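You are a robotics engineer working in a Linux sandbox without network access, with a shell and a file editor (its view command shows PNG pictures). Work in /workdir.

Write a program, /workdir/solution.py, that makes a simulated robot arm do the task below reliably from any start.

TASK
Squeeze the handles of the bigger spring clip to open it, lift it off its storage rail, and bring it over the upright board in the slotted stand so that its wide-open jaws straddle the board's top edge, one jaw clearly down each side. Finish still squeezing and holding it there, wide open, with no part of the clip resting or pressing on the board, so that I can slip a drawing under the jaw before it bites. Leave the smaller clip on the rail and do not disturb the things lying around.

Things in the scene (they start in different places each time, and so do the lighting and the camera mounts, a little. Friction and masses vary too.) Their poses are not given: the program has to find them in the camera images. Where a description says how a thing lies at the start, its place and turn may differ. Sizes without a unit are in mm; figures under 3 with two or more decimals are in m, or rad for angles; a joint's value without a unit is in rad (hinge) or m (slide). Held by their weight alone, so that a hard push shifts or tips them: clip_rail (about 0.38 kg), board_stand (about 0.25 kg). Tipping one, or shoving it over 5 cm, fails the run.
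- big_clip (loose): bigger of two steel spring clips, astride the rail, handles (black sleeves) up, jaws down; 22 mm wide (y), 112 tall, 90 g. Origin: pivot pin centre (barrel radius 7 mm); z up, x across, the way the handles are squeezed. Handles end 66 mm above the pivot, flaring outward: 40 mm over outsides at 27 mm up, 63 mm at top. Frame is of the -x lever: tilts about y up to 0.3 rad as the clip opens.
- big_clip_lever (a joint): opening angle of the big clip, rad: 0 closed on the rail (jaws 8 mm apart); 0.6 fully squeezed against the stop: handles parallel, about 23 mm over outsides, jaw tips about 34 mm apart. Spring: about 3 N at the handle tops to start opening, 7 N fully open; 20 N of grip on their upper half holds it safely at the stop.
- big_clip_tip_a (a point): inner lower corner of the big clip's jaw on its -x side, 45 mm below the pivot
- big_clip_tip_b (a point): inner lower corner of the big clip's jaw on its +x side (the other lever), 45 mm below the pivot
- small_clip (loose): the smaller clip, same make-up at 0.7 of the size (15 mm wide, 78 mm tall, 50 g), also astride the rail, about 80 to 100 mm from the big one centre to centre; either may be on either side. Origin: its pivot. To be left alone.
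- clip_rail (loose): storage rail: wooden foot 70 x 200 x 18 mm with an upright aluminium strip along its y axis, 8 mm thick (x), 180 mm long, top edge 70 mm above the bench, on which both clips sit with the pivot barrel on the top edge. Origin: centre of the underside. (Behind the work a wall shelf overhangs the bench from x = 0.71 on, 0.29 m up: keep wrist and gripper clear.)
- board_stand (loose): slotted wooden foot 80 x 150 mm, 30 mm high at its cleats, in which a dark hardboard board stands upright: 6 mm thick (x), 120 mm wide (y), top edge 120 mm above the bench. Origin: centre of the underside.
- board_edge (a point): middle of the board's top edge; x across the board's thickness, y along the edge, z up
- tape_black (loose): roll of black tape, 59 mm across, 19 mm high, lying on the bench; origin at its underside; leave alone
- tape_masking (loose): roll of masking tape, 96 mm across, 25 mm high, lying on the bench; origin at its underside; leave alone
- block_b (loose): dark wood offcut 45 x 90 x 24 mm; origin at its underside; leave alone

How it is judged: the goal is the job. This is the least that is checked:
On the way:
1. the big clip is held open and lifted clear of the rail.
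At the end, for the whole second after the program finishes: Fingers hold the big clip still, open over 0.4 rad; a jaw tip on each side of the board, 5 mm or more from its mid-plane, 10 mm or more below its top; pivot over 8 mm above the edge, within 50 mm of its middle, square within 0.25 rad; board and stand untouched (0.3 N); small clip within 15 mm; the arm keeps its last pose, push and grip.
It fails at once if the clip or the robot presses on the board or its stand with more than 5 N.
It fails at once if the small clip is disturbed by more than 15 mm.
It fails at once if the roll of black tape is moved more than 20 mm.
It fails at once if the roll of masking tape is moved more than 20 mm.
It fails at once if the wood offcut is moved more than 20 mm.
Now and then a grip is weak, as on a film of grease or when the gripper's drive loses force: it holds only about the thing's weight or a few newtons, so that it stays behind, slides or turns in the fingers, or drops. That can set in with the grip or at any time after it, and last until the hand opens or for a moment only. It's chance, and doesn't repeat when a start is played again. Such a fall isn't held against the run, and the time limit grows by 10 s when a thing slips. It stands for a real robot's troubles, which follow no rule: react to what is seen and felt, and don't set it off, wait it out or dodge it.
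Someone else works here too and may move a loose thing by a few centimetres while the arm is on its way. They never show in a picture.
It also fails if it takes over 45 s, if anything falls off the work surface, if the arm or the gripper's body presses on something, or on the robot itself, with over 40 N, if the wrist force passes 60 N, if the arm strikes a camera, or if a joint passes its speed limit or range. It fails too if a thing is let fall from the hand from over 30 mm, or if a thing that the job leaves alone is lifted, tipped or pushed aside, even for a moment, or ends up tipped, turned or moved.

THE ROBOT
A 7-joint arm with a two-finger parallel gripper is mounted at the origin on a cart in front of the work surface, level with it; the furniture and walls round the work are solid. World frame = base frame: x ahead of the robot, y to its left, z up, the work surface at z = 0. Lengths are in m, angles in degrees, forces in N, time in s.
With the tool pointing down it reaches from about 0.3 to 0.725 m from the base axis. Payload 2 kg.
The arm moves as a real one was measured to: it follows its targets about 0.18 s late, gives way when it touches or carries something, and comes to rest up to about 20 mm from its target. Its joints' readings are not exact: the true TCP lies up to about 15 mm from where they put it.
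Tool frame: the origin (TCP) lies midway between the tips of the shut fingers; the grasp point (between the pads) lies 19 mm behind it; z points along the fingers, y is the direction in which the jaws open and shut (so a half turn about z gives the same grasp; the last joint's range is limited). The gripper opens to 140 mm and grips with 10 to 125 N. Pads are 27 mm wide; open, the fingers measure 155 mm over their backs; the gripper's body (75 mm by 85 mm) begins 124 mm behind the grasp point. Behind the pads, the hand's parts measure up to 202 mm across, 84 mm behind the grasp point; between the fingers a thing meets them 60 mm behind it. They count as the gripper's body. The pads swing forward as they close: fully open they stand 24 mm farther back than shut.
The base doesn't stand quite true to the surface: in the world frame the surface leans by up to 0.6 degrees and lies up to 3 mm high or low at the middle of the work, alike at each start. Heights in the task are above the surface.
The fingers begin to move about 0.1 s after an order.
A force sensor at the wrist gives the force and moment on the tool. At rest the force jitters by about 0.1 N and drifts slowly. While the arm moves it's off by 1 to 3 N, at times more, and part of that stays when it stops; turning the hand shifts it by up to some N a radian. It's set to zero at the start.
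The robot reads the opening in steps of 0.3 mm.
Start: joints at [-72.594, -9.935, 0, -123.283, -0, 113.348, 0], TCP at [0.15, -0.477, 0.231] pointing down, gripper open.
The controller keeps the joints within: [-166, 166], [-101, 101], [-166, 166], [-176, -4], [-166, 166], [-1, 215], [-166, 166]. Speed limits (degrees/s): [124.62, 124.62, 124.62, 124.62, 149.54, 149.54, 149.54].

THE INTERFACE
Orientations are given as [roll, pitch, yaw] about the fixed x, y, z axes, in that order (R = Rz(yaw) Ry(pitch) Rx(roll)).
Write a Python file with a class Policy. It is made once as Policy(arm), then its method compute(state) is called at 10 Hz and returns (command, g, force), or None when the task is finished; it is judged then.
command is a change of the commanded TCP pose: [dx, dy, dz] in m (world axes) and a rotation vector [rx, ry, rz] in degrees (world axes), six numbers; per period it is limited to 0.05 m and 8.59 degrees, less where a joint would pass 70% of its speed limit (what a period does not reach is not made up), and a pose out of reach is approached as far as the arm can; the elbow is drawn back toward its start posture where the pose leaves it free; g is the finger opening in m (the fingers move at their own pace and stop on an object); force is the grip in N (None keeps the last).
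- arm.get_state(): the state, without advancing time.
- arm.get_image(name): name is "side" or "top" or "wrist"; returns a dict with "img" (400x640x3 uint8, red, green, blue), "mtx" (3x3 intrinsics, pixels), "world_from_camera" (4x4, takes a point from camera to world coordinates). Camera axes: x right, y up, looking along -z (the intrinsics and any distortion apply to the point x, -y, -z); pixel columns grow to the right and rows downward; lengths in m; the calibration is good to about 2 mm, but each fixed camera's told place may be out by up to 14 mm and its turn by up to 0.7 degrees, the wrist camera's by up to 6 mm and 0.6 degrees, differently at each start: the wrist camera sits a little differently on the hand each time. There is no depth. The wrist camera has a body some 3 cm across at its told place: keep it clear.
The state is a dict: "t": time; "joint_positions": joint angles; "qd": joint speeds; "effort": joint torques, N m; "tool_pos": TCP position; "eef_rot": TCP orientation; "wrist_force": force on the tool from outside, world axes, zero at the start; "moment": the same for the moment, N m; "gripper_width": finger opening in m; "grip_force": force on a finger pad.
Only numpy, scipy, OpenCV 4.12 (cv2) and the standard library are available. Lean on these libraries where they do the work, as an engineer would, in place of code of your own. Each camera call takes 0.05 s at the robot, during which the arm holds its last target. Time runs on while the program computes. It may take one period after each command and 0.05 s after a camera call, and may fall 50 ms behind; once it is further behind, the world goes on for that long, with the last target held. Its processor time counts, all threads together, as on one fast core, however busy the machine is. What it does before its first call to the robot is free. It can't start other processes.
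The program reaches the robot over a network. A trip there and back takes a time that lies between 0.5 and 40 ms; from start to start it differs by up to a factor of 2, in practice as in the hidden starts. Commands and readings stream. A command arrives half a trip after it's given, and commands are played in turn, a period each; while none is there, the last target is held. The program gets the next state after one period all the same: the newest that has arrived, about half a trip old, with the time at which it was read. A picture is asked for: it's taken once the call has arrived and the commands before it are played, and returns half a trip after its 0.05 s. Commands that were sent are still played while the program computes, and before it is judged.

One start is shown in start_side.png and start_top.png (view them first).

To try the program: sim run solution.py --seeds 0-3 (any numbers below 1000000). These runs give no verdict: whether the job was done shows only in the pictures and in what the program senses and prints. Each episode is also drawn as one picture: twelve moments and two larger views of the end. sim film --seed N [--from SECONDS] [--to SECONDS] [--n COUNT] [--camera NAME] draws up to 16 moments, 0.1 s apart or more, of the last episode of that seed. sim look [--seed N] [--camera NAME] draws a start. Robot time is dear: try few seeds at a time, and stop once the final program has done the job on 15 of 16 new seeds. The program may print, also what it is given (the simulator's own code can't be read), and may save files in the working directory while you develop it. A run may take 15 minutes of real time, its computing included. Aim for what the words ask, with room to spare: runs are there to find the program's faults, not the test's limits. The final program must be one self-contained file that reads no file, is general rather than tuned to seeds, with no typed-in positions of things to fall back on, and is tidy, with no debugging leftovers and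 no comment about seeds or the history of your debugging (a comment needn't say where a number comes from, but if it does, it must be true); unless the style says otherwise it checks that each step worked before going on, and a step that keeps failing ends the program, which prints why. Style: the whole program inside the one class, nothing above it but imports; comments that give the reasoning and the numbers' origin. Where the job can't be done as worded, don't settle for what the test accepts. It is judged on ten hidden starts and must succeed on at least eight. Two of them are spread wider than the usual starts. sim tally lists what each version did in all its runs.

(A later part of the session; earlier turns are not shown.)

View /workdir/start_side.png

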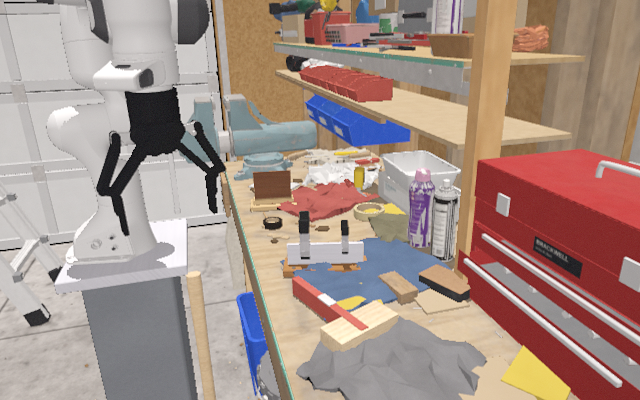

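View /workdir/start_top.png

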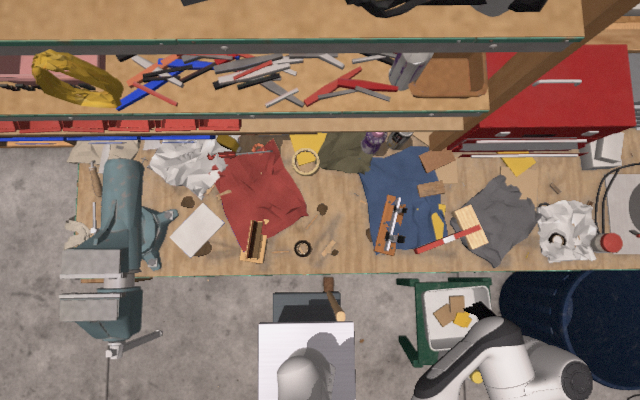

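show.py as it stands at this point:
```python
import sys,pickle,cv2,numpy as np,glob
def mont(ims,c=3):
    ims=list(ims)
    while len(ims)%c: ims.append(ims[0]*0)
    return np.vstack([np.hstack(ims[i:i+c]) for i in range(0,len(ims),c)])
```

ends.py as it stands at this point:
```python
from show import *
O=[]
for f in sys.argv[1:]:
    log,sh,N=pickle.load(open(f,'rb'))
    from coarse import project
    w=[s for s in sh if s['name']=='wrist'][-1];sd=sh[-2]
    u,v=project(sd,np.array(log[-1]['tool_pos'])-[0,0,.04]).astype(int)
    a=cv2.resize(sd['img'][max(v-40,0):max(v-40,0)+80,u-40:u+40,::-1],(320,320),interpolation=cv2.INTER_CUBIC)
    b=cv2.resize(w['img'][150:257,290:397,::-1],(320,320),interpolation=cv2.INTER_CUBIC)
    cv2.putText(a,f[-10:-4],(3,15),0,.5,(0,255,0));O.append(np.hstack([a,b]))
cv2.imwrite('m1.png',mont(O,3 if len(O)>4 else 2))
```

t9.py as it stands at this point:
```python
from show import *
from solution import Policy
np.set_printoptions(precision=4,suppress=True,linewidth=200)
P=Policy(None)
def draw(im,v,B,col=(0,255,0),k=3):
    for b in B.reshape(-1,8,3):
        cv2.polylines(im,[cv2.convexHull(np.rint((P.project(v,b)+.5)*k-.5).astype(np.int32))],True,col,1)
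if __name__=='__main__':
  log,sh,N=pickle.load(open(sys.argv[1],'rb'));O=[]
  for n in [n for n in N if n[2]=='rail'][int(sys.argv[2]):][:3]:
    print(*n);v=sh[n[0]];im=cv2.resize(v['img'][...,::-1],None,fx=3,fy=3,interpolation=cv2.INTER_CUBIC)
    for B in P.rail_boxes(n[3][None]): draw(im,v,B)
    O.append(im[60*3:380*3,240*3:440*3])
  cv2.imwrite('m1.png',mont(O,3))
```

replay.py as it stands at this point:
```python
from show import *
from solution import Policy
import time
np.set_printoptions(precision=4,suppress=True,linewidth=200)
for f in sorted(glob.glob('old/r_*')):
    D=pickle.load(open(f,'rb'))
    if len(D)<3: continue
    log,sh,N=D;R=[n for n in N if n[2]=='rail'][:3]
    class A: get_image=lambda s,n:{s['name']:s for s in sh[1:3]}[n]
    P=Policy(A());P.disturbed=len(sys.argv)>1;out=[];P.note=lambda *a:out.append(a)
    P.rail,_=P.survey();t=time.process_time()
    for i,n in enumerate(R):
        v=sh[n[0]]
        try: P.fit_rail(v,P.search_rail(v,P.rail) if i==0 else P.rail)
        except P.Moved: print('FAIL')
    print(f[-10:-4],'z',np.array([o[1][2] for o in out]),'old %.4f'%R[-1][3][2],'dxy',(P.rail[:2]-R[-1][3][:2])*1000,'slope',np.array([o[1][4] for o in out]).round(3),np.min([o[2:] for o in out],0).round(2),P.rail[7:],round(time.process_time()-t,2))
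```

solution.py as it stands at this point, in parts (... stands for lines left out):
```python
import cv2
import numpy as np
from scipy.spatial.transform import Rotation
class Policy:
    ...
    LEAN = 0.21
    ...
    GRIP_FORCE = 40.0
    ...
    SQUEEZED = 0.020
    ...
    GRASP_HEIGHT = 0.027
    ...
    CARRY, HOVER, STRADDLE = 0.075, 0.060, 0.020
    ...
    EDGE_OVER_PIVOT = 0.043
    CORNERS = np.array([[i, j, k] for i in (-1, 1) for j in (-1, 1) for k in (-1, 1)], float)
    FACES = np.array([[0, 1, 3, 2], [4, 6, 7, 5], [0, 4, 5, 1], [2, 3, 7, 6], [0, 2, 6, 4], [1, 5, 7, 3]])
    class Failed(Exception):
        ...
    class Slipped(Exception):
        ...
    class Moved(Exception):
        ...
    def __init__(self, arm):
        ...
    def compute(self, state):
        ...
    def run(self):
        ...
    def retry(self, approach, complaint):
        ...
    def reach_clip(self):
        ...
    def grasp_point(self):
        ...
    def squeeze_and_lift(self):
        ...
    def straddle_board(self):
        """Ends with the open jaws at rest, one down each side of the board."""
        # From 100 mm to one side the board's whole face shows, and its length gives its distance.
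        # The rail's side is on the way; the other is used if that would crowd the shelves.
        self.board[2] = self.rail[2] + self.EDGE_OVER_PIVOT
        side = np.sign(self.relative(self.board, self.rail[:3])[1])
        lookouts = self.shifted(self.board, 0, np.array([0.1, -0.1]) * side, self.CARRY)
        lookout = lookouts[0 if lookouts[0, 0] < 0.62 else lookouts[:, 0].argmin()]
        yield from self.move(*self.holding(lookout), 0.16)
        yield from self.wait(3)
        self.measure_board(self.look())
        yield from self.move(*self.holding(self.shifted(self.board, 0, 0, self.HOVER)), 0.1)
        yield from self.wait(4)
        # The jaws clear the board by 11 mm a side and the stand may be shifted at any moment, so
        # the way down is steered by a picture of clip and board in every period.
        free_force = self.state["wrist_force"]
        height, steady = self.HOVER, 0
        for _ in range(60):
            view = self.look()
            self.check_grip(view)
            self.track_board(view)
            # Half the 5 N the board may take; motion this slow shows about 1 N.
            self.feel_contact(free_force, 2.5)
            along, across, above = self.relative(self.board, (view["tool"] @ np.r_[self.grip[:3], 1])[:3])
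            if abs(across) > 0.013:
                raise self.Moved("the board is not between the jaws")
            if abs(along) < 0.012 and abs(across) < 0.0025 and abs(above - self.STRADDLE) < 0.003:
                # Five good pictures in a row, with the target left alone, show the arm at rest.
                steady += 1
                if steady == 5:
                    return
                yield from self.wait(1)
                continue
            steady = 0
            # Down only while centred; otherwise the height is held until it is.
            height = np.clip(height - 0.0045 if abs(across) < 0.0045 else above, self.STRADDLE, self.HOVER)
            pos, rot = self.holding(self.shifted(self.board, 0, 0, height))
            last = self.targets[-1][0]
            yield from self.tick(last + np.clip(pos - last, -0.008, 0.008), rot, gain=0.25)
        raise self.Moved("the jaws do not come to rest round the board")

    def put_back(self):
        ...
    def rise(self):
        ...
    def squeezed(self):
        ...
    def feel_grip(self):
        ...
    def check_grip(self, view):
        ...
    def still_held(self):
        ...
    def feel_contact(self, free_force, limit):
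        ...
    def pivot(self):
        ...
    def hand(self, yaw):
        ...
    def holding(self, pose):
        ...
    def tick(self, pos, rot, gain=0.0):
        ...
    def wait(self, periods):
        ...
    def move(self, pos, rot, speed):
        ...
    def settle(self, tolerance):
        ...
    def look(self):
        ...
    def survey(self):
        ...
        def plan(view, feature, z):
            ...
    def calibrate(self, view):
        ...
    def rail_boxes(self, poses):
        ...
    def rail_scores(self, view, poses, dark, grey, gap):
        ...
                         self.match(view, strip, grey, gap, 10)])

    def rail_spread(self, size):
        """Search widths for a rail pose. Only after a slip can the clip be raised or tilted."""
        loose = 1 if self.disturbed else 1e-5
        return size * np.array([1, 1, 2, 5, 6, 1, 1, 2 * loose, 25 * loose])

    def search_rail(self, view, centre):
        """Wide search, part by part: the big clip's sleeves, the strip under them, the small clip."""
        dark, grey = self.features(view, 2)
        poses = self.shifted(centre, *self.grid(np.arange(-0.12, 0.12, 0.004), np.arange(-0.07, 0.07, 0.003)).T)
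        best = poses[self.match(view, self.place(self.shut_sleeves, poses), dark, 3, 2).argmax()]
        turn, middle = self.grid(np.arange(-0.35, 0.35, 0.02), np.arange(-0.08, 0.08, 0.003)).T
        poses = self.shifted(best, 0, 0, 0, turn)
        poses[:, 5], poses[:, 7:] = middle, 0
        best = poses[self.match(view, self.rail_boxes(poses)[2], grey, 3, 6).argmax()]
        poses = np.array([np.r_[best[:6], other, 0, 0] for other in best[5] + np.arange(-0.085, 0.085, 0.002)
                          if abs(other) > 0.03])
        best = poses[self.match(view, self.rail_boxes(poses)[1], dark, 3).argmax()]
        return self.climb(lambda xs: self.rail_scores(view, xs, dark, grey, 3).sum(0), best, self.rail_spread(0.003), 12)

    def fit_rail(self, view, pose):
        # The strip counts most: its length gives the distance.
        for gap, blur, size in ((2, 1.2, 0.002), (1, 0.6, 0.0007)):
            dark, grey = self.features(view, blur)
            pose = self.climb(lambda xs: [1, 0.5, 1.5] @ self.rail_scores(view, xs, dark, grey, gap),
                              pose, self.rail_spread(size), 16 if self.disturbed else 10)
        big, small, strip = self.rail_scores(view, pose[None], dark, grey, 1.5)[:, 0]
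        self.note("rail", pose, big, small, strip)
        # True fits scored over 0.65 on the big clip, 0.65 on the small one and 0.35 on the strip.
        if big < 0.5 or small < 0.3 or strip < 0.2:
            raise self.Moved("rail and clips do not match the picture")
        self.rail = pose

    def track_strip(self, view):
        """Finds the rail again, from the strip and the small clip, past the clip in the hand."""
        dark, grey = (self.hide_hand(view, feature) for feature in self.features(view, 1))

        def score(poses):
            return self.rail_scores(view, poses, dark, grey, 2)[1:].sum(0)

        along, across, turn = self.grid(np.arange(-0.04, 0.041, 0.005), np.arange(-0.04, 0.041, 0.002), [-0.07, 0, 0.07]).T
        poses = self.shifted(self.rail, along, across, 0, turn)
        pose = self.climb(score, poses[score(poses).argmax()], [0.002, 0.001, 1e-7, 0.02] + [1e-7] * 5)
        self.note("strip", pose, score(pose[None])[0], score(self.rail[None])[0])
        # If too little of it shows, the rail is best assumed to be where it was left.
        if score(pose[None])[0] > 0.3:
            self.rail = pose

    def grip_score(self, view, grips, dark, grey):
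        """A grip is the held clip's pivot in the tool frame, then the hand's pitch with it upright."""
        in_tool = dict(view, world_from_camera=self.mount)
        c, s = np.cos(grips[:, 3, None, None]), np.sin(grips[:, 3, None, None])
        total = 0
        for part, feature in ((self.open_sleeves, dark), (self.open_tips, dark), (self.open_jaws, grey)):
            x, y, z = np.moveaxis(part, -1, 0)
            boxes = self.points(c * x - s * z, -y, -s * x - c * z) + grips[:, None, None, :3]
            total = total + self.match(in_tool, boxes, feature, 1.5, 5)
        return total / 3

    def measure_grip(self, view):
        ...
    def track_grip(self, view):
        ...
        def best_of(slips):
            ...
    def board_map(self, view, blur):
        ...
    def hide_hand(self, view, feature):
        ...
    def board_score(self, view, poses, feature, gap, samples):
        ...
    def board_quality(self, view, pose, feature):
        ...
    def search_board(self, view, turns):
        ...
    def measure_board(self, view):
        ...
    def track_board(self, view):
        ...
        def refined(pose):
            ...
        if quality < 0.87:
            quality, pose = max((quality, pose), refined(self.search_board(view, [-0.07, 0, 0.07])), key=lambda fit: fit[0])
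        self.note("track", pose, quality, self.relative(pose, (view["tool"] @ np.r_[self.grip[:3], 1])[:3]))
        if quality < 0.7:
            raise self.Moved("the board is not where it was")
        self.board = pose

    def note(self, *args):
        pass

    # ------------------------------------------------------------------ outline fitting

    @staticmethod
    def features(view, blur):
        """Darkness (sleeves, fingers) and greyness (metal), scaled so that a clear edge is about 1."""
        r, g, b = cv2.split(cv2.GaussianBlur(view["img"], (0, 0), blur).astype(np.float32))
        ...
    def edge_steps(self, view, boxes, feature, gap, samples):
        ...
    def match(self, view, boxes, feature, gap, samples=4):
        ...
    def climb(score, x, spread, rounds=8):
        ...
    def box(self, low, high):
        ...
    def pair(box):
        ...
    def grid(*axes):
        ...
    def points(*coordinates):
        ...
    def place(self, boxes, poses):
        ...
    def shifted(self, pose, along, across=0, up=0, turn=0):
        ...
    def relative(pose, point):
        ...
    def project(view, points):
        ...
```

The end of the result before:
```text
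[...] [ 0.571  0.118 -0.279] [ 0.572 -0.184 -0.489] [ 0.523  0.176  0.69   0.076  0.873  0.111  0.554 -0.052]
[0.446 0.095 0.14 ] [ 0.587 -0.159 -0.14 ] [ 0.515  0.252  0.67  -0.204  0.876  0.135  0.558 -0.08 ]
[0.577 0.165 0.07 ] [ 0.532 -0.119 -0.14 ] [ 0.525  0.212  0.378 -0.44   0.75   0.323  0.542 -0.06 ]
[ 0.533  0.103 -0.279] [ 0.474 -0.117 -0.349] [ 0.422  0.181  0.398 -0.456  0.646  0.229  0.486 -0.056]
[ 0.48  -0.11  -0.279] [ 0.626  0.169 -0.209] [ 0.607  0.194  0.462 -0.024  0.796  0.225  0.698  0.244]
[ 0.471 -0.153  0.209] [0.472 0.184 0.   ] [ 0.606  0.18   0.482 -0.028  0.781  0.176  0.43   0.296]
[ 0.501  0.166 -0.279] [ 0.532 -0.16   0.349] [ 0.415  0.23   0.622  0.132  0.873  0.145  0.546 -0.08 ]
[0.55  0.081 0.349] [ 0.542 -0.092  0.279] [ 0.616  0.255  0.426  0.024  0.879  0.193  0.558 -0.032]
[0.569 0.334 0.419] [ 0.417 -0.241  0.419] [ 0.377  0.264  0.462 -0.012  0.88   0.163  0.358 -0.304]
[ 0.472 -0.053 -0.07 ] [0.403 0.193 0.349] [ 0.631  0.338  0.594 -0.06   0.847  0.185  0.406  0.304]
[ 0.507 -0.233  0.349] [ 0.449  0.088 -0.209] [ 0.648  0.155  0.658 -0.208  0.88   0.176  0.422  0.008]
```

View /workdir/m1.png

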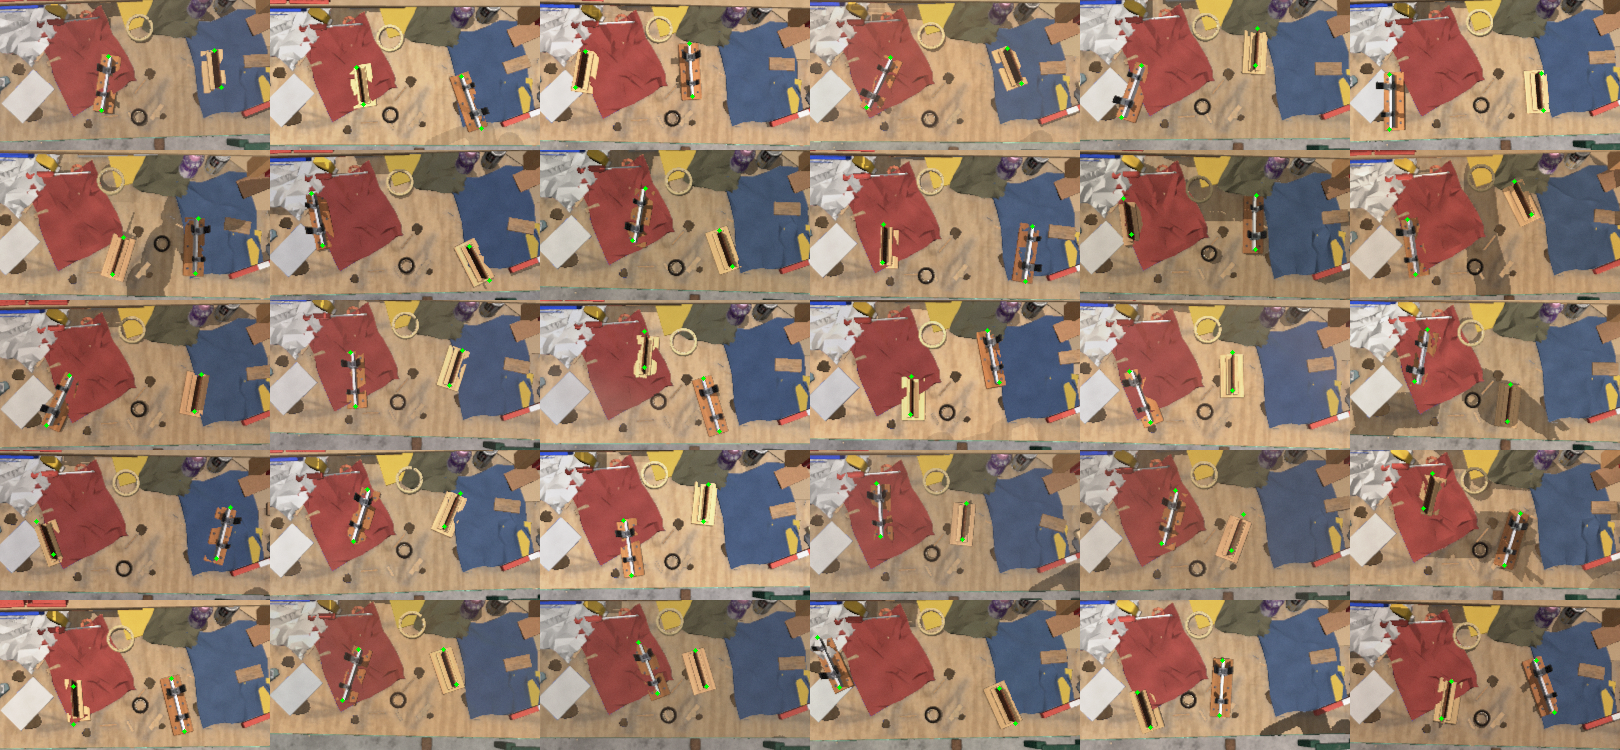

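```bash
cd /workdir; python3 - <<'E'
s=open('solution.py').read()
def rep(a,b):
    global s
    assert a in s,a
    s=s.replace(a,b)
def between(a,b,new):
    global s
    i=s.index(a);j=s.index(b,i);s=s[:i]+new+s[j:]
between('    def search_rail(','    def fit_rail','''    def search_rail(self, view, centre):
        """Wide search, part by part: the big clip's sleeves, the strip under them, the small clip.
        The small clip or the black tape can pass for the sleeves, so three places are followed up."""
        dark, grey = self.features(view, 2)
        places = self.shifted(centre, *self.grid(np.arange(-0.12, 0.12, 0.004), np.arange(-0.07, 0.07, 0.003)).T)
        places[:, 7:] = 0
        likeness = self.match(view, self.place(self.shut_sleeves, places), dark, 3, 2)
        turn, middle = self.grid(np.arange(-0.35, 0.35, 0.025), np.arange(-0.08, 0.08, 0.004)).T
        candidates = []
        for _ in range(3):
            best = places[likeness.argmax()]
            likeness[np.linalg.norm(places[:, :2] - best[:2], axis=1) < 0.03] = -1
            poses = self.shifted(best, 0, 0, 0, turn)
            poses[:, 5] = middle
            best = poses[self.match(view, self.rail_boxes(poses)[2], grey, 3, 6).argmax()]
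            poses = np.array([np.r_[best[:6], other, 0, 0] for other in best[5] + np.arange(-0.085, 0.085, 0.002)
                              if abs(other) > 0.03])
            candidates.append(poses[self.match(view, self.rail_boxes(poses)[1], dark, 3).argmax()])

        def score(poses):
            return self.rail_scores(view, poses, dark, grey, 3).sum(0)

        candidates = np.array([self.climb(score, pose, self.rail_spread(0.003)) for pose in candidates])
        return candidates[score(candidates).argmax()]

''')
between('        # True fits scored over 0.65','            raise self.Moved("rail and','''        # The three parts summed to over 1.8 in true fits and to under 0.8 with the big clip gone.
        if min(big, small) < 0.3 or big + small + strip < 1.15:
''')
between('        # If too little of it shows','    def grip_score','''        # Hand and clip hide much of it, so only a clearly better fit shows that it was shifted.
        if score(pose[None])[0] > score(self.rail[None])[0] + 0.1:
            self.rail = pose

''')
rep('''            if abs(along) < 0.012 and abs(across) < 0.0025 and abs(above - self.STRADDLE) < 0.003:''','''            skew = view["tool"][:2, 1] @ [np.cos(self.board[3]), np.sin(self.board[3])]
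            if (np.abs([along, across, above - self.STRADDLE, skew]) < [0.012, 0.0025, 0.003, 0.08]).all():''')
rep('''                if steady == 5:
                    return''','''                if steady == 5:
                    print(f"Holding the open clip: pivot {above * 1000:.0f} mm above the board's edge, "
                          f"{across * 1000:+.0f} mm across it, {along * 1000:+.0f} mm from its middle")
                    return''')
open('master.py','w').write(s)
E
cat > mk.sh <<'E'
python3 - <<'X'
s=open('master.py').read().replace("    def note(self, *args):\n        pass\n\n","")
open('solution.py','w').write(''.join(l for l in s.splitlines(True) if 'self.note(' not in l))
X
cat master.py wrap.py > dev.py
E
sh mk.sh; sed -i 's/from solution import/from master import/' replay.py t9.py; OMP_NUM_THREADS=1 python3 replay.py | cut -c1-170
python3 - <<'E'
from show import *
import subprocess
F=sorted(glob.glob('d/p2*'))[16:]
for i in (3,10,11,17,18,23,27):
    im=pickle.load(open(F[i],'rb'))[1][0]['img'][...,::-1].astype(float)
    for s in sorted(range(100,130),key=lambda s:abs(s-100-i))[:8]:
        p=subprocess.run(f'sim look --seed {s} --camera top',shell=True,capture_output=True,text=True).stdout.split()[-1]
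        if abs(cv2.imread(p)-im).mean()<5: print(i,s);break
E
```

```text
842721 z [0.0832 0.0835 0.0831] old 0.0825 dxy [-0.2682 -1.1757] slope [0.029 0.028 0.028] [0.87 0.87 0.6 ] [-0.  0.] 0.28
845250 z [0.0828 0.0836 0.0828] old 0.0828 dxy [-0.1169 -0.3617] slope [0.019 0.011 0.013] [0.84 0.74 0.63] [-0.  0.] 0.26
854796 z [0.0815 0.0804 0.08  ] old 0.0800 dxy [-0.0322 -0.0765] slope [0.007 0.004 0.003] [0.83 0.8  0.72] [0. 0.] 0.26
911935 z [0.0808 0.0789 0.0789] old 0.0789 dxy [-0.0248  0.0631] slope [-0.004 -0.003 -0.005] [0.9  0.82 0.76] [-0.  0.] 0.26
113224 z [0.082  0.0803 0.0797] old 0.0799 dxy [-0.0101 -0.2256] slope [0.009 0.01  0.009] [0.87 0.85 0.68] [0. 0.] 0.3
118783 z [0.0846 0.085  0.0849] old 0.0834 dxy [-1.1066 -0.5249] slope [0.024 0.021 0.017] [0.84 0.86 0.57] [-0.  0.] 0.27
159636 z [0.0815 0.0816 0.0813] old 0.0822 dxy [ 0.6088 -0.3316] slope [0.021 0.021 0.019] [0.74 0.74 0.7 ] [0. 0.] 0.26
182279 z [0.0793 0.08   0.0794] old 0.0794 dxy [ 0.0182 -0.1168] slope [0.01  0.007 0.004] [0.9  0.92 0.66] [-0.  0.] 0.26
185449 z [0.0804 0.0785 0.0789] old 0.0791 dxy [ 0.1344 -0.1751] slope [0.004 0.007 0.006] [0.89 0.8  0.71] [-0.  0.] 0.26
211028 z [0.0814 0.0799 0.079 ] old 0.0790 dxy [0.1198 0.1881] slope [-0.006 -0.007 -0.008] [0.9  0.86 0.7 ] [0. 0.] 0.3
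220414 z [0.0855 0.0845 0.0842] old 0.0839 dxy [-0.3411 -0.3934] slope [0.016 0.019 0.016] [0.89 0.83 0.6 ] [-0.  0.] 0.27
255560 z [0.0826 0.0831 0.0822] old 0.0825 dxy [ 0.0412 -0.1396] slope [0.013 0.007 0.006] [0.81 0.84 0.6 ] [0. 0.] 0.3
550946 z [0.0862 0.0836 0.0831] old 0.0832 dxy [ 0.6175 -1.2247] slope [0.031 0.031 0.029] [0.68 0.7  0.45] [0. 0.] 0.39
591468 z [0.0814 0.0787 0.0786] old 0.0786 dxy [0.0088 0.1543] slope [-0.004 -0.004 -0.005] [0.9  0.83 0.76] [-0.  0.] 0.28
599124 z [0.0815 0.0817 0.0818] old 0.0824 dxy [ 0.4674 -0.3531] slope [0.021 0.021 0.02 ] [0.72 0.76 0.68] [0. 0.] 0.29
619267 z [0.0794 0.0803 0.0793] old 0.0792 dxy [-0.0145 -0.1334] slope [0.01  0.005 0.004] [0.9  0.92 0.66] [0. 0.] 0.26
834424 z [0.0863 0.0835 0.0827] old 0.0828 dxy [0.036  0.0256] slope [0.031 0.029 0.03 ] [0.68 0.69 0.46] [0. 0.] 0.26
887813 z [0.0824 0.0803 0.0796] old 0.0797 dxy [0.0464 0.0169] slope [0.003 0.004 0.005] [0.8  0.77 0.7 ] [0. 0.] 0.26
025723 z [0.0855 0.0856 0.0847] old 0.0846 dxy [-0.1127  0.0072] slope [0.021 0.018 0.019] [0.8  0.71 0.58] [-0.  0.] 0.26
3 100
10 110
11 111
17 117
18 118
23 123
27 126
```

```bash
cd /workdir; sim run dev.py --seeds 110,111,117,118,126 | grep -v drawn; python3 ends.py d/r_*
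```

View /workdir/m1.png

```text
seed 110: ran (19.1 s, 0.57 s of it while the program computed)
  peaks (forces smoothed over 0.04 s; joint_speed as a share of its limit): {'wrist_N': 7.68, 'joint_speed': 0.25}
  printed:
    Holding the open clip: pivot 20 mm above the board's edge, +1 mm across it, +2 mm from its middle
    rail 3 minq 0.85 [ 0.5136 -0.1708  0.0821  0.0076  0.0211  0.0477  0.0907 -0.      0.    ] 0.8455497 0.7761149 0.58694005
    board 1 minq 0.97 [0.559  0.2502 0.1202 0.1938 0.0231] 0.9746103417843284 0.12509473860375597
    grip 34 minq 0.48 [-0.0114 -0.0001  0.0336 -0.2302] 0.5504382 [0. 0.]
    track 19 minq 0.94 [0.5595 0.2532 0.1218 0.1839 0.0231] 0.9541129912187307 [0.002  0.0007 0.0204]
    saved d/r_220332211.pkl
seed 111: ran (19.49 s, 0.76 s of it while the program computed)
  peaks (forces smoothed over 0.04 s; joint_speed as a share of its limit): {'wrist_N': 6.53, 'joint_speed': 0.39}
  printed:
    Holding the open clip: pivot 19 mm above the board's edge, -2 mm across it, +2 mm from its middle
    rail 3 minq 0.78 [ 0.5283  0.2361  0.0795  0.1486  0.01   -0.0432 -0.0879 -0.      0.    ] 0.8080866 0.81598383 0.7723285
    board 1 minq 0.98 [ 0.627  -0.1423  0.1263  0.4124  0.0334] 0.9832673437153312 0.12252657416012114
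    grip 33 minq 0.38 [-0.0076  0.0002  0.0312 -0.2136] 0.42702731 [0. 0.]
    track 18 minq 0.97 [ 0.6247 -0.1442  0.125   0.4265  0.0334] 0.9829161451545956 [ 0.0024 -0.0018  0.019 ]
    saved d/r_220334343.pkl
seed 117: ran (18.39 s, 0.49 s of it while the program computed)
  peaks (forces smoothed over 0.04 s; joint_speed as a share of its limit): {'wrist_N': 6.63, 'joint_speed': 0.35}; upsets: ['board_stand was moved 29 mm at 1.8 s']
  printed:
    Holding the open clip: pivot 23 mm above the board's edge, +0 mm across it, -0 mm from its middle
    rail 3 minq 0.89 [ 0.537   0.2068  0.0789 -0.1144  0.0025  0.0525  0.0907  0.      0.    ] 0.9246986 0.816873 0.6351329
    board 1 minq 0.99 [ 0.4478 -0.0731  0.1237 -0.1036  0.0097] 0.9917275182761213 0.12191867899917226
    grip 29 minq 0.43 [-0.0101  0.0003  0.0318 -0.2166] 0.49611533 [0. 0.]
    track 16 minq 0.97 [ 0.446  -0.0751  0.1231 -0.0911  0.0097] 0.987462357442169 [-0.0004  0.0003  0.0226]
    saved d/r_220330820.pkl
seed 118: ran (20.64 s, 0.69 s of it while the program computed)
  peaks (forces smoothed over 0.04 s; joint_speed as a share of its limit): {'wrist_N': 6.13, 'joint_speed': 0.2}; upsets: ['board_stand was moved 15 mm at 14.3 s']
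  printed:
    Holding the open clip: pivot 20 mm above the board's edge, -0 mm across it, -0 mm from its middle
    rail 3 minq 0.85 [ 0.5578 -0.3529  0.0849 -0.2513  0.0205 -0.0417 -0.0843 -0.      0.    ] 0.8613026 0.86936176 0.7234288
    board 1 minq 0.99 [0.4882 0.2486 0.1185 0.3973 0.0233] 0.9899987419360371 0.12793539307977297
    grip 41 minq 0.45 [-0.0077 -0.0003  0.0307 -0.2028] 0.5469835 [0. 0.]
    track 23 minq 0.97 [0.4716 0.2569 0.1217 0.3956 0.0233] 0.9747841259567607 [-0.0001 -0.0005  0.0196]
    saved d/r_220345444.pkl
seed 126: ran (8.52 s, 0.5 s of it while the program computed)
  peaks (forces smoothed over 0.04 s; joint_speed as a share of its limit): {'wrist_N': 1.21, 'joint_speed': 0.39}
  printed:
    Looking again at 3.7 s: rail and clips do not match the picture
    Looking again at 5.0 s: rail and clips do not match the picture
    Looking again at 6.4 s: rail and clips do not match the picture
    Giving up at 7.1 s: the big clip cannot be found on its rail
    rail 3 minq 0.59 [ 0.5357  0.3198  0.0757  0.3478 -0.0192  0.0201  0.0832  0.      0.    ] 0.6597754 0.25198328 0.25603944
    saved d/r_220357066.pkl
5 run
```

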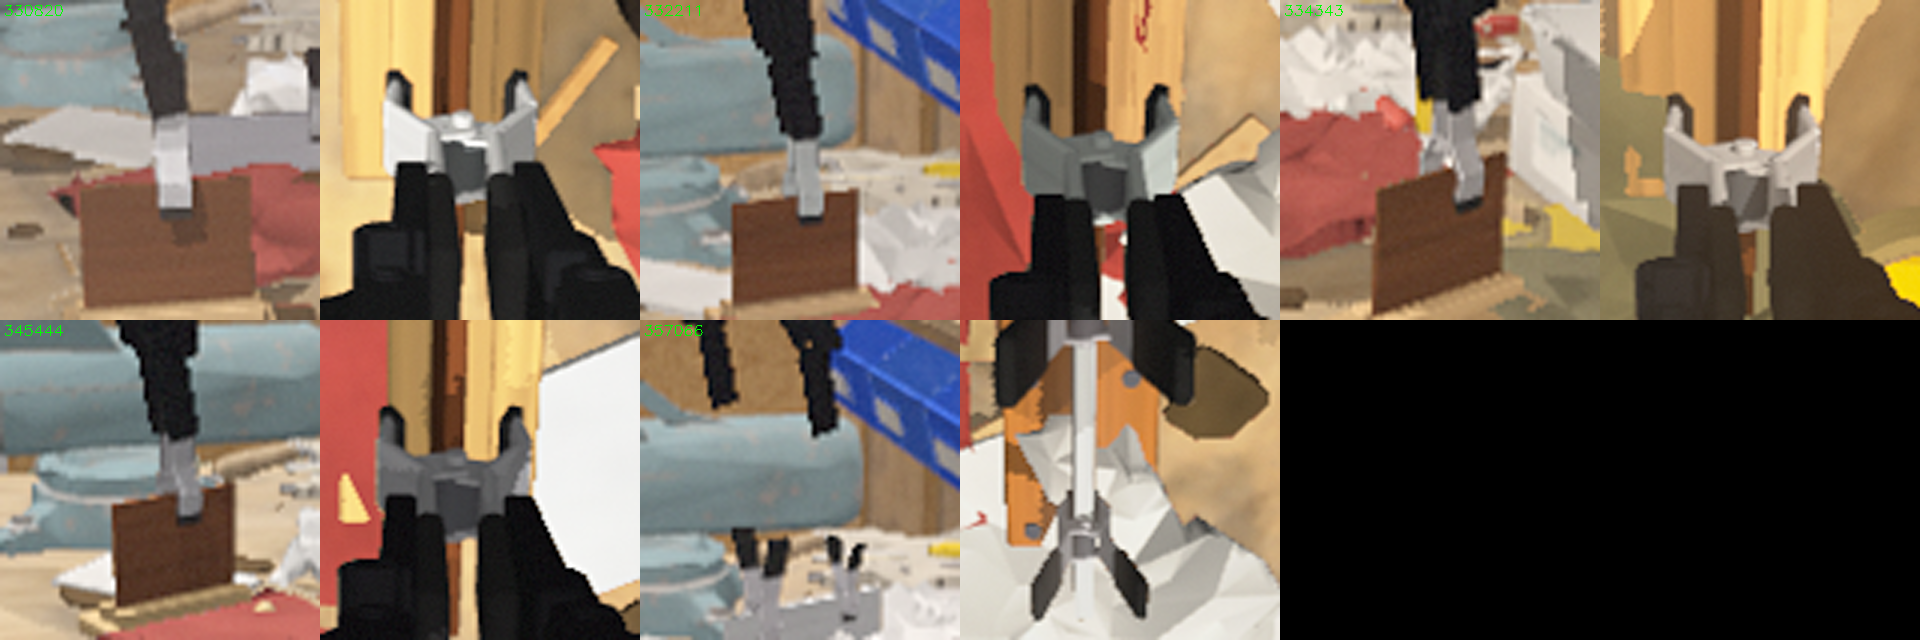

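```bash
cd /workdir; python3 t9.py d/r_220357066.pkl 0
```

View /workdir/m1.png

```text
3 3.73 rail [0.5378 0.3171 0.0693 0.3414 0.0574 0.0172 0.0826 0.     0.    ] 0.5944482 0.22763297 0.31942943
4 5.05 rail [ 0.5354  0.3196  0.0773  0.3465 -0.017   0.02    0.0829  0.      0.    ] 0.6411682 0.25463587 0.27173373
5 6.37 rail [ 0.5357  0.3198  0.0757  0.3478 -0.0192  0.0201  0.0832  0.      0.    ] 0.6597754 0.25198328 0.25603944
```

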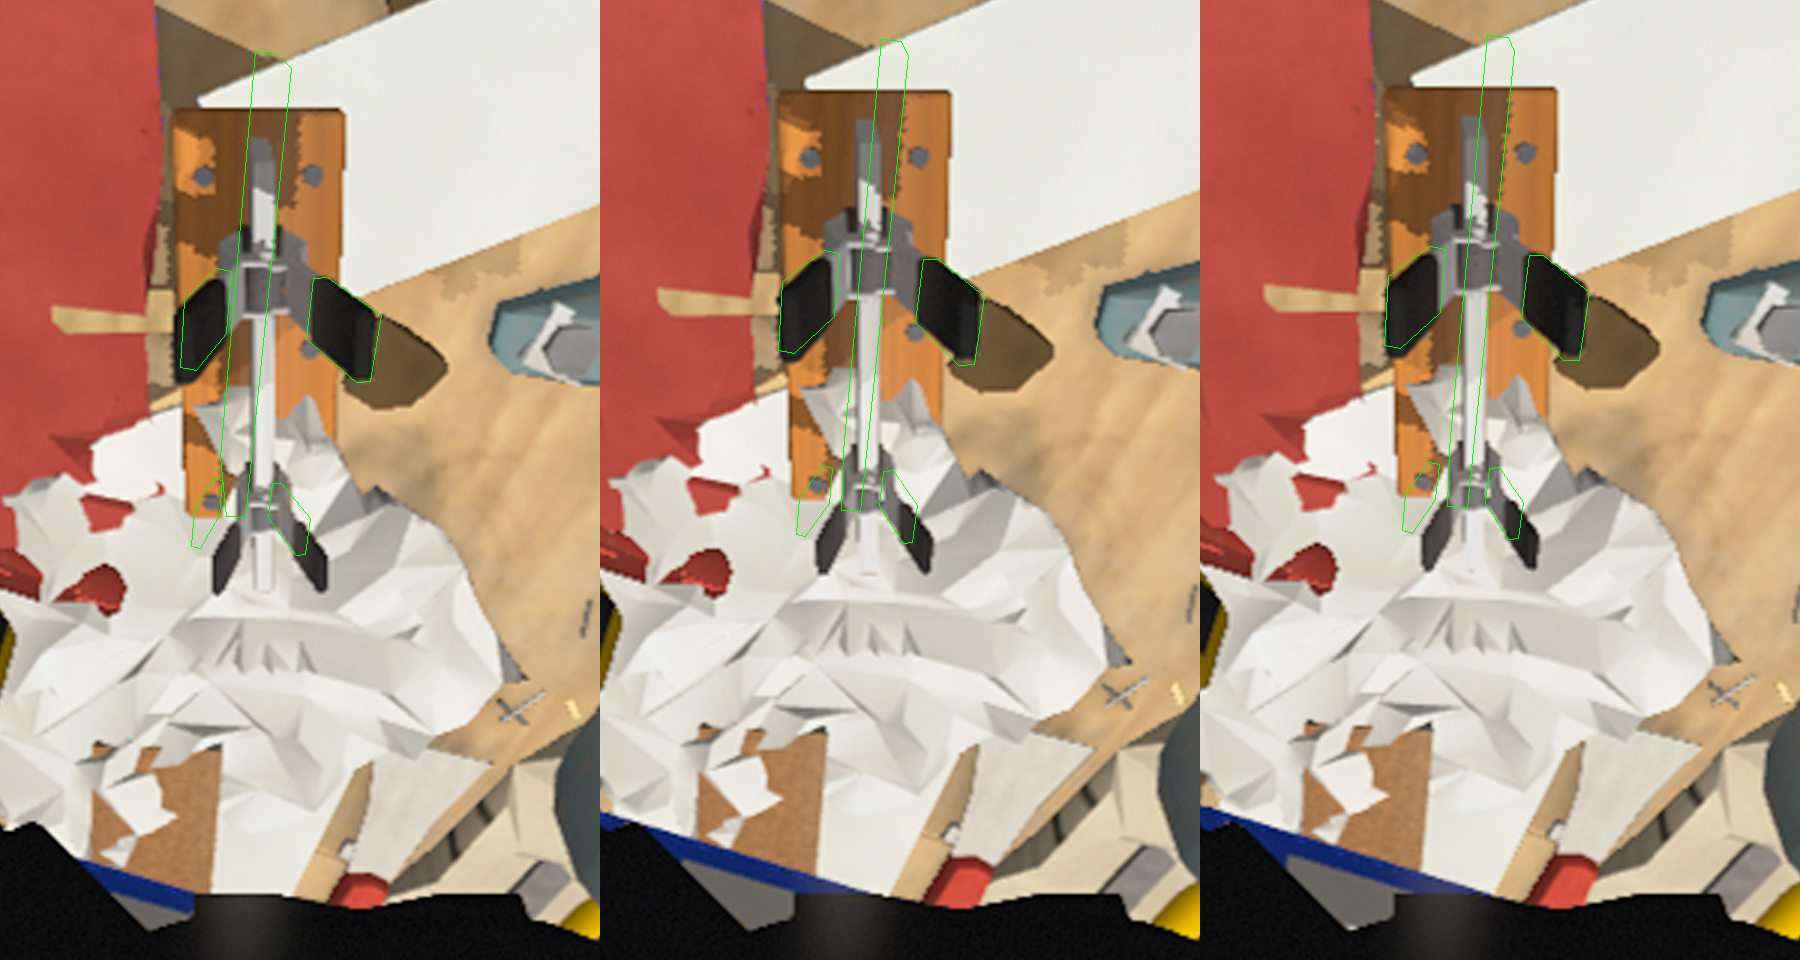

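```bash
cd /workdir; python3 - <<'E'
s=open('master.py').read()
def between(a,b,new):
    global s
    i=s.index(a);j=s.index(b,i);s=s[:i]+new+s[j:]
between('    def search_rail(','    def fit_rail','''    def search_rail(self, view, centre):
        """Wide search, part by part: the big clip's sleeves; the small clip, which gives the rail's
        direction; last the strip, which may not show against white paper. The small clip or the
        black tape can pass for the big sleeves, so three places are followed up."""
        dark, grey = self.features(view, 2)

        def score(poses):
            return self.rail_scores(view, poses, dark, grey, 3).sum(0)

        places = self.shifted(centre, *self.grid(np.arange(-0.12, 0.12, 0.004), np.arange(-0.07, 0.07, 0.003)).T)
        places[:, 7:] = 0
        likeness = self.match(view, self.place(self.shut_sleeves, places), dark, 3, 2)
        # The clips start 80 to 100 mm apart; a slip may change that.
        apart = np.arange(0.06, 0.125, 0.004)
        turn, other = self.grid(np.arange(-0.35, 0.35, 0.025), np.r_[-apart, apart]).T
        candidates = []
        for _ in range(3):
            best = places[likeness.argmax()]
            likeness[np.linalg.norm(places[:, :2] - best[:2], axis=1) < 0.03] = -1
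            poses = self.shifted(best, 0, 0, 0, turn)
            poses[:, 5], poses[:, 6] = other / 2, other
            poses = np.tile(poses[score(poses).argmax()], (25, 1))
            poses[:, 5] += np.linspace(-0.024, 0.024, 25)
            candidates.append(self.climb(score, poses[score(poses).argmax()], self.rail_spread(0.003)))
        return candidates[score(np.array(candidates)).argmax()]

''')
open('master.py','w').write(s)
E
sh mk.sh; mv d/r_* old/; export OMP_NUM_THREADS=1; python3 replay.py | cut -c1-170; sed 's/P.rail,_=P.survey()/P.rail,_=P.survey();rs=P.rail_scores;P.rail_scores=lambda *a:rs(*a)*[[1],[1],[0]]/' replay.py > replay2.py; python3 replay2.py | cut -c1-75
```

```text
842721 z [0.0831 0.0834 0.0831] old 0.0825 dxy [-0.276  -1.1762] slope [0.029 0.028 0.028] [0.87 0.87 0.6 ] [-0.  0.] 0.34
845250 z [0.0829 0.0838 0.0829] old 0.0828 dxy [-0.2156 -0.3676] slope [0.019 0.012 0.014] [0.84 0.73 0.63] [-0.  0.] 0.33
854796 z [0.0814 0.0804 0.0798] old 0.0800 dxy [ 0.1386 -0.1285] slope [0.007 0.004 0.003] [0.83 0.8  0.72] [0. 0.] 0.32
911935 z [0.0811 0.0793 0.0788] old 0.0789 dxy [0.0681 0.0274] slope [-0.004 -0.003 -0.004] [0.9  0.83 0.76] [-0.  0.] 0.43
113224 z [0.0823 0.0802 0.0796] old 0.0799 dxy [ 0.0409 -0.2471] slope [0.009 0.01  0.009] [0.87 0.85 0.69] [0. 0.] 0.33
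118783 z [0.0845 0.0848 0.0849] old 0.0834 dxy [-1.1437 -0.543 ] slope [0.024 0.021 0.017] [0.84 0.86 0.57] [-0.  0.] 0.31
159636 z [0.0814 0.0816 0.0812] old 0.0822 dxy [ 0.6331 -0.3386] slope [0.022 0.021 0.02 ] [0.74 0.74 0.7 ] [0. 0.] 0.32
182279 z [0.0794 0.0799 0.0793] old 0.0794 dxy [ 0.0153 -0.1141] slope [0.011 0.007 0.004] [0.9  0.92 0.67] [0. 0.] 0.33
185449 z [0.0803 0.0789 0.0789] old 0.0791 dxy [ 0.1295 -0.168 ] slope [0.005 0.007 0.006] [0.89 0.8  0.71] [-0.  0.] 0.32
211028 z [0.0819 0.0802 0.0791] old 0.0790 dxy [0.0341 0.2415] slope [-0.007 -0.006 -0.008] [0.9  0.86 0.7 ] [-0.  0.] 0.33
220414 z [0.0855 0.0847 0.0842] old 0.0839 dxy [-0.39   -0.3773] slope [0.016 0.019 0.016] [0.89 0.83 0.6 ] [-0.  0.] 0.38
255560 z [0.0826 0.083  0.0821] old 0.0825 dxy [ 0.0736 -0.1525] slope [0.013 0.007 0.006] [0.81 0.84 0.6 ] [-0.  0.] 0.32
550946 z [0.0862 0.0836 0.0833] old 0.0832 dxy [ 0.5953 -1.2427] slope [0.031 0.031 0.028] [0.68 0.7  0.45] [-0.  0.] 0.32
591468 z [0.0811 0.079  0.0787] old 0.0786 dxy [-0.0732  0.1757] slope [-0.004 -0.004 -0.005] [0.9  0.83 0.76] [-0.  0.] 0.32
599124 z [0.0814 0.082  0.0819] old 0.0824 dxy [ 0.4905 -0.3633] slope [0.022 0.022 0.02 ] [0.72 0.76 0.68] [0. 0.] 0.32
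619267 z [0.0794 0.0805 0.0792] old 0.0792 dxy [ 0.0005 -0.1141] slope [0.01  0.005 0.004] [0.9  0.92 0.66] [0. 0.] 0.32
834424 z [0.0862 0.0836 0.0828] old 0.0828 dxy [-0.0279 -0.    ] slope [0.03  0.029 0.031] [0.68 0.69 0.46] [-0.  0.] 0.33
887813 z [0.0825 0.0804 0.0796] old 0.0797 dxy [ 0.077  -0.0009] slope [0.003 0.005 0.005] [0.8  0.77 0.7 ] [0. 0.] 0.35
025723 z [0.0856 0.0855 0.0846] old 0.0846 dxy [-0.0185  0.0165] slope [0.021 0.019 0.018] [0.8  0.71 0.58] [-0.  0.] 0.34
330820 z [0.0793 0.0794 0.0791] old 0.0789 dxy [-0.1514 -0.0186] slope [0.006 0.005 0.003] [0.89 0.82 0.63] [0. 0.] 0.32
332211 z [0.0845 0.083  0.0822] old 0.0821 dxy [-0.1199  0.0073] slope [0.024 0.024 0.021] [0.85 0.78 0.59] [-0.  0.] 0.32
334343 z [0.081  0.0798 0.0794] old 0.0795 dxy [0.0504 0.0186] slope [0.012 0.013 0.011] [0.78 0.78 0.7 ] [-0.  0.] 0.32
345444 z [0.0859 0.0857 0.0849] old 0.0849 dxy [ 0.0357 -0.0081] slope [0.029 0.021 0.02 ] [0.85 0.84 0.63] [-0.  0.] 0.32
357066 z [0.0823 0.0779 0.078 ] old 0.0757 dxy [ 0.8118 -2.0884] slope [0.006 0.008 0.008] [0.82 0.9  0.34] [0. 0.] 0.46
842721 z [0.0837 0.0823 0.0822] old 0.0825 dxy [ 0.2396 -1.2131] slope [0.0
845250 z [0.083  0.0824 0.081 ] old 0.0828 dxy [ 0.8603 -0.644 ] slope [0.0
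854796 z [0.0806 0.0795 0.0789] old 0.0800 dxy [ 0.4925 -0.4166] slope [0.0
911935 z [0.0809 0.0791 0.0781] old 0.0789 dxy [ 0.3996 -0.4247] slope [-0.
113224 z [0.0814 0.0798 0.0789] old 0.0799 dxy [ 0.4911 -0.5113] slope [0.0
118783 z [0.0836 0.083  0.0825] old 0.0834 dxy [ 0.2794 -0.8427] slope [0.0
159636 z [0.0835 0.0825 0.0814] old 0.0822 dxy [ 0.5819 -0.3352] slope [0.0
182279 z [0.0782 0.0788 0.0777] old 0.0794 dxy [0.9174 0.2444] slope [0.016
185449 z [0.0797 0.0783 0.0778] old 0.0791 dxy [ 0.76   -0.2443] slope [0.0
211028 z [0.081  0.0799 0.0784] old 0.0790 dxy [ 0.3899 -0.1985] slope [ 0.
220414 z [0.0827 0.0819 0.0818] old 0.0839 dxy [ 0.943  -0.8391] slope [0.0
255560 z [0.0822 0.0823 0.0806] old 0.0825 dxy [ 0.9624 -0.3089] slope [0.0
550946 z [0.0849 0.0837 0.0831] old 0.0832 dxy [ 0.5202 -0.9425] slope [0.0
591468 z [0.0811 0.0783 0.0779] old 0.0786 dxy [ 0.3767 -0.1757] slope [-0.
599124 z [0.0835 0.0821 0.0817] old 0.0824 dxy [ 0.5389 -0.2396] slope [0.0
619267 z [0.0781 0.0788 0.0781] old 0.0792 dxy [ 0.7337 -0.0562] slope [0.0
834424 z [0.0849 0.0838 0.0835] old 0.0828 dxy [-0.3676  0.0475] slope [0.0
887813 z [0.0816 0.0794 0.079 ] old 0.0797 dxy [ 0.3487 -0.2945] slope [0.0
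025723 z [0.0844 0.0839 0.0833] old 0.0846 dxy [ 0.7023 -0.2442] slope [0.0
330820 z [0.0793 0.0787 0.0786] old 0.0789 dxy [ 0.1916 -0.1558] slope [0.0
332211 z [0.0837 0.0828 0.0819] old 0.0821 dxy [ 0.1485 -0.0612] slope [0.0
334343 z [0.0815 0.0803 0.0795] old 0.0795 dxy [ 0.0666 -0.0255] slope [0.0
345444 z [0.0852 0.0841 0.0837] old 0.0849 dxy [ 0.6353 -0.2928] slope [0.0
357066 z [0.0797 0.0793 0.0788] old 0.0757 dxy [ 0.6007 -2.216 ] slope [0.0
```

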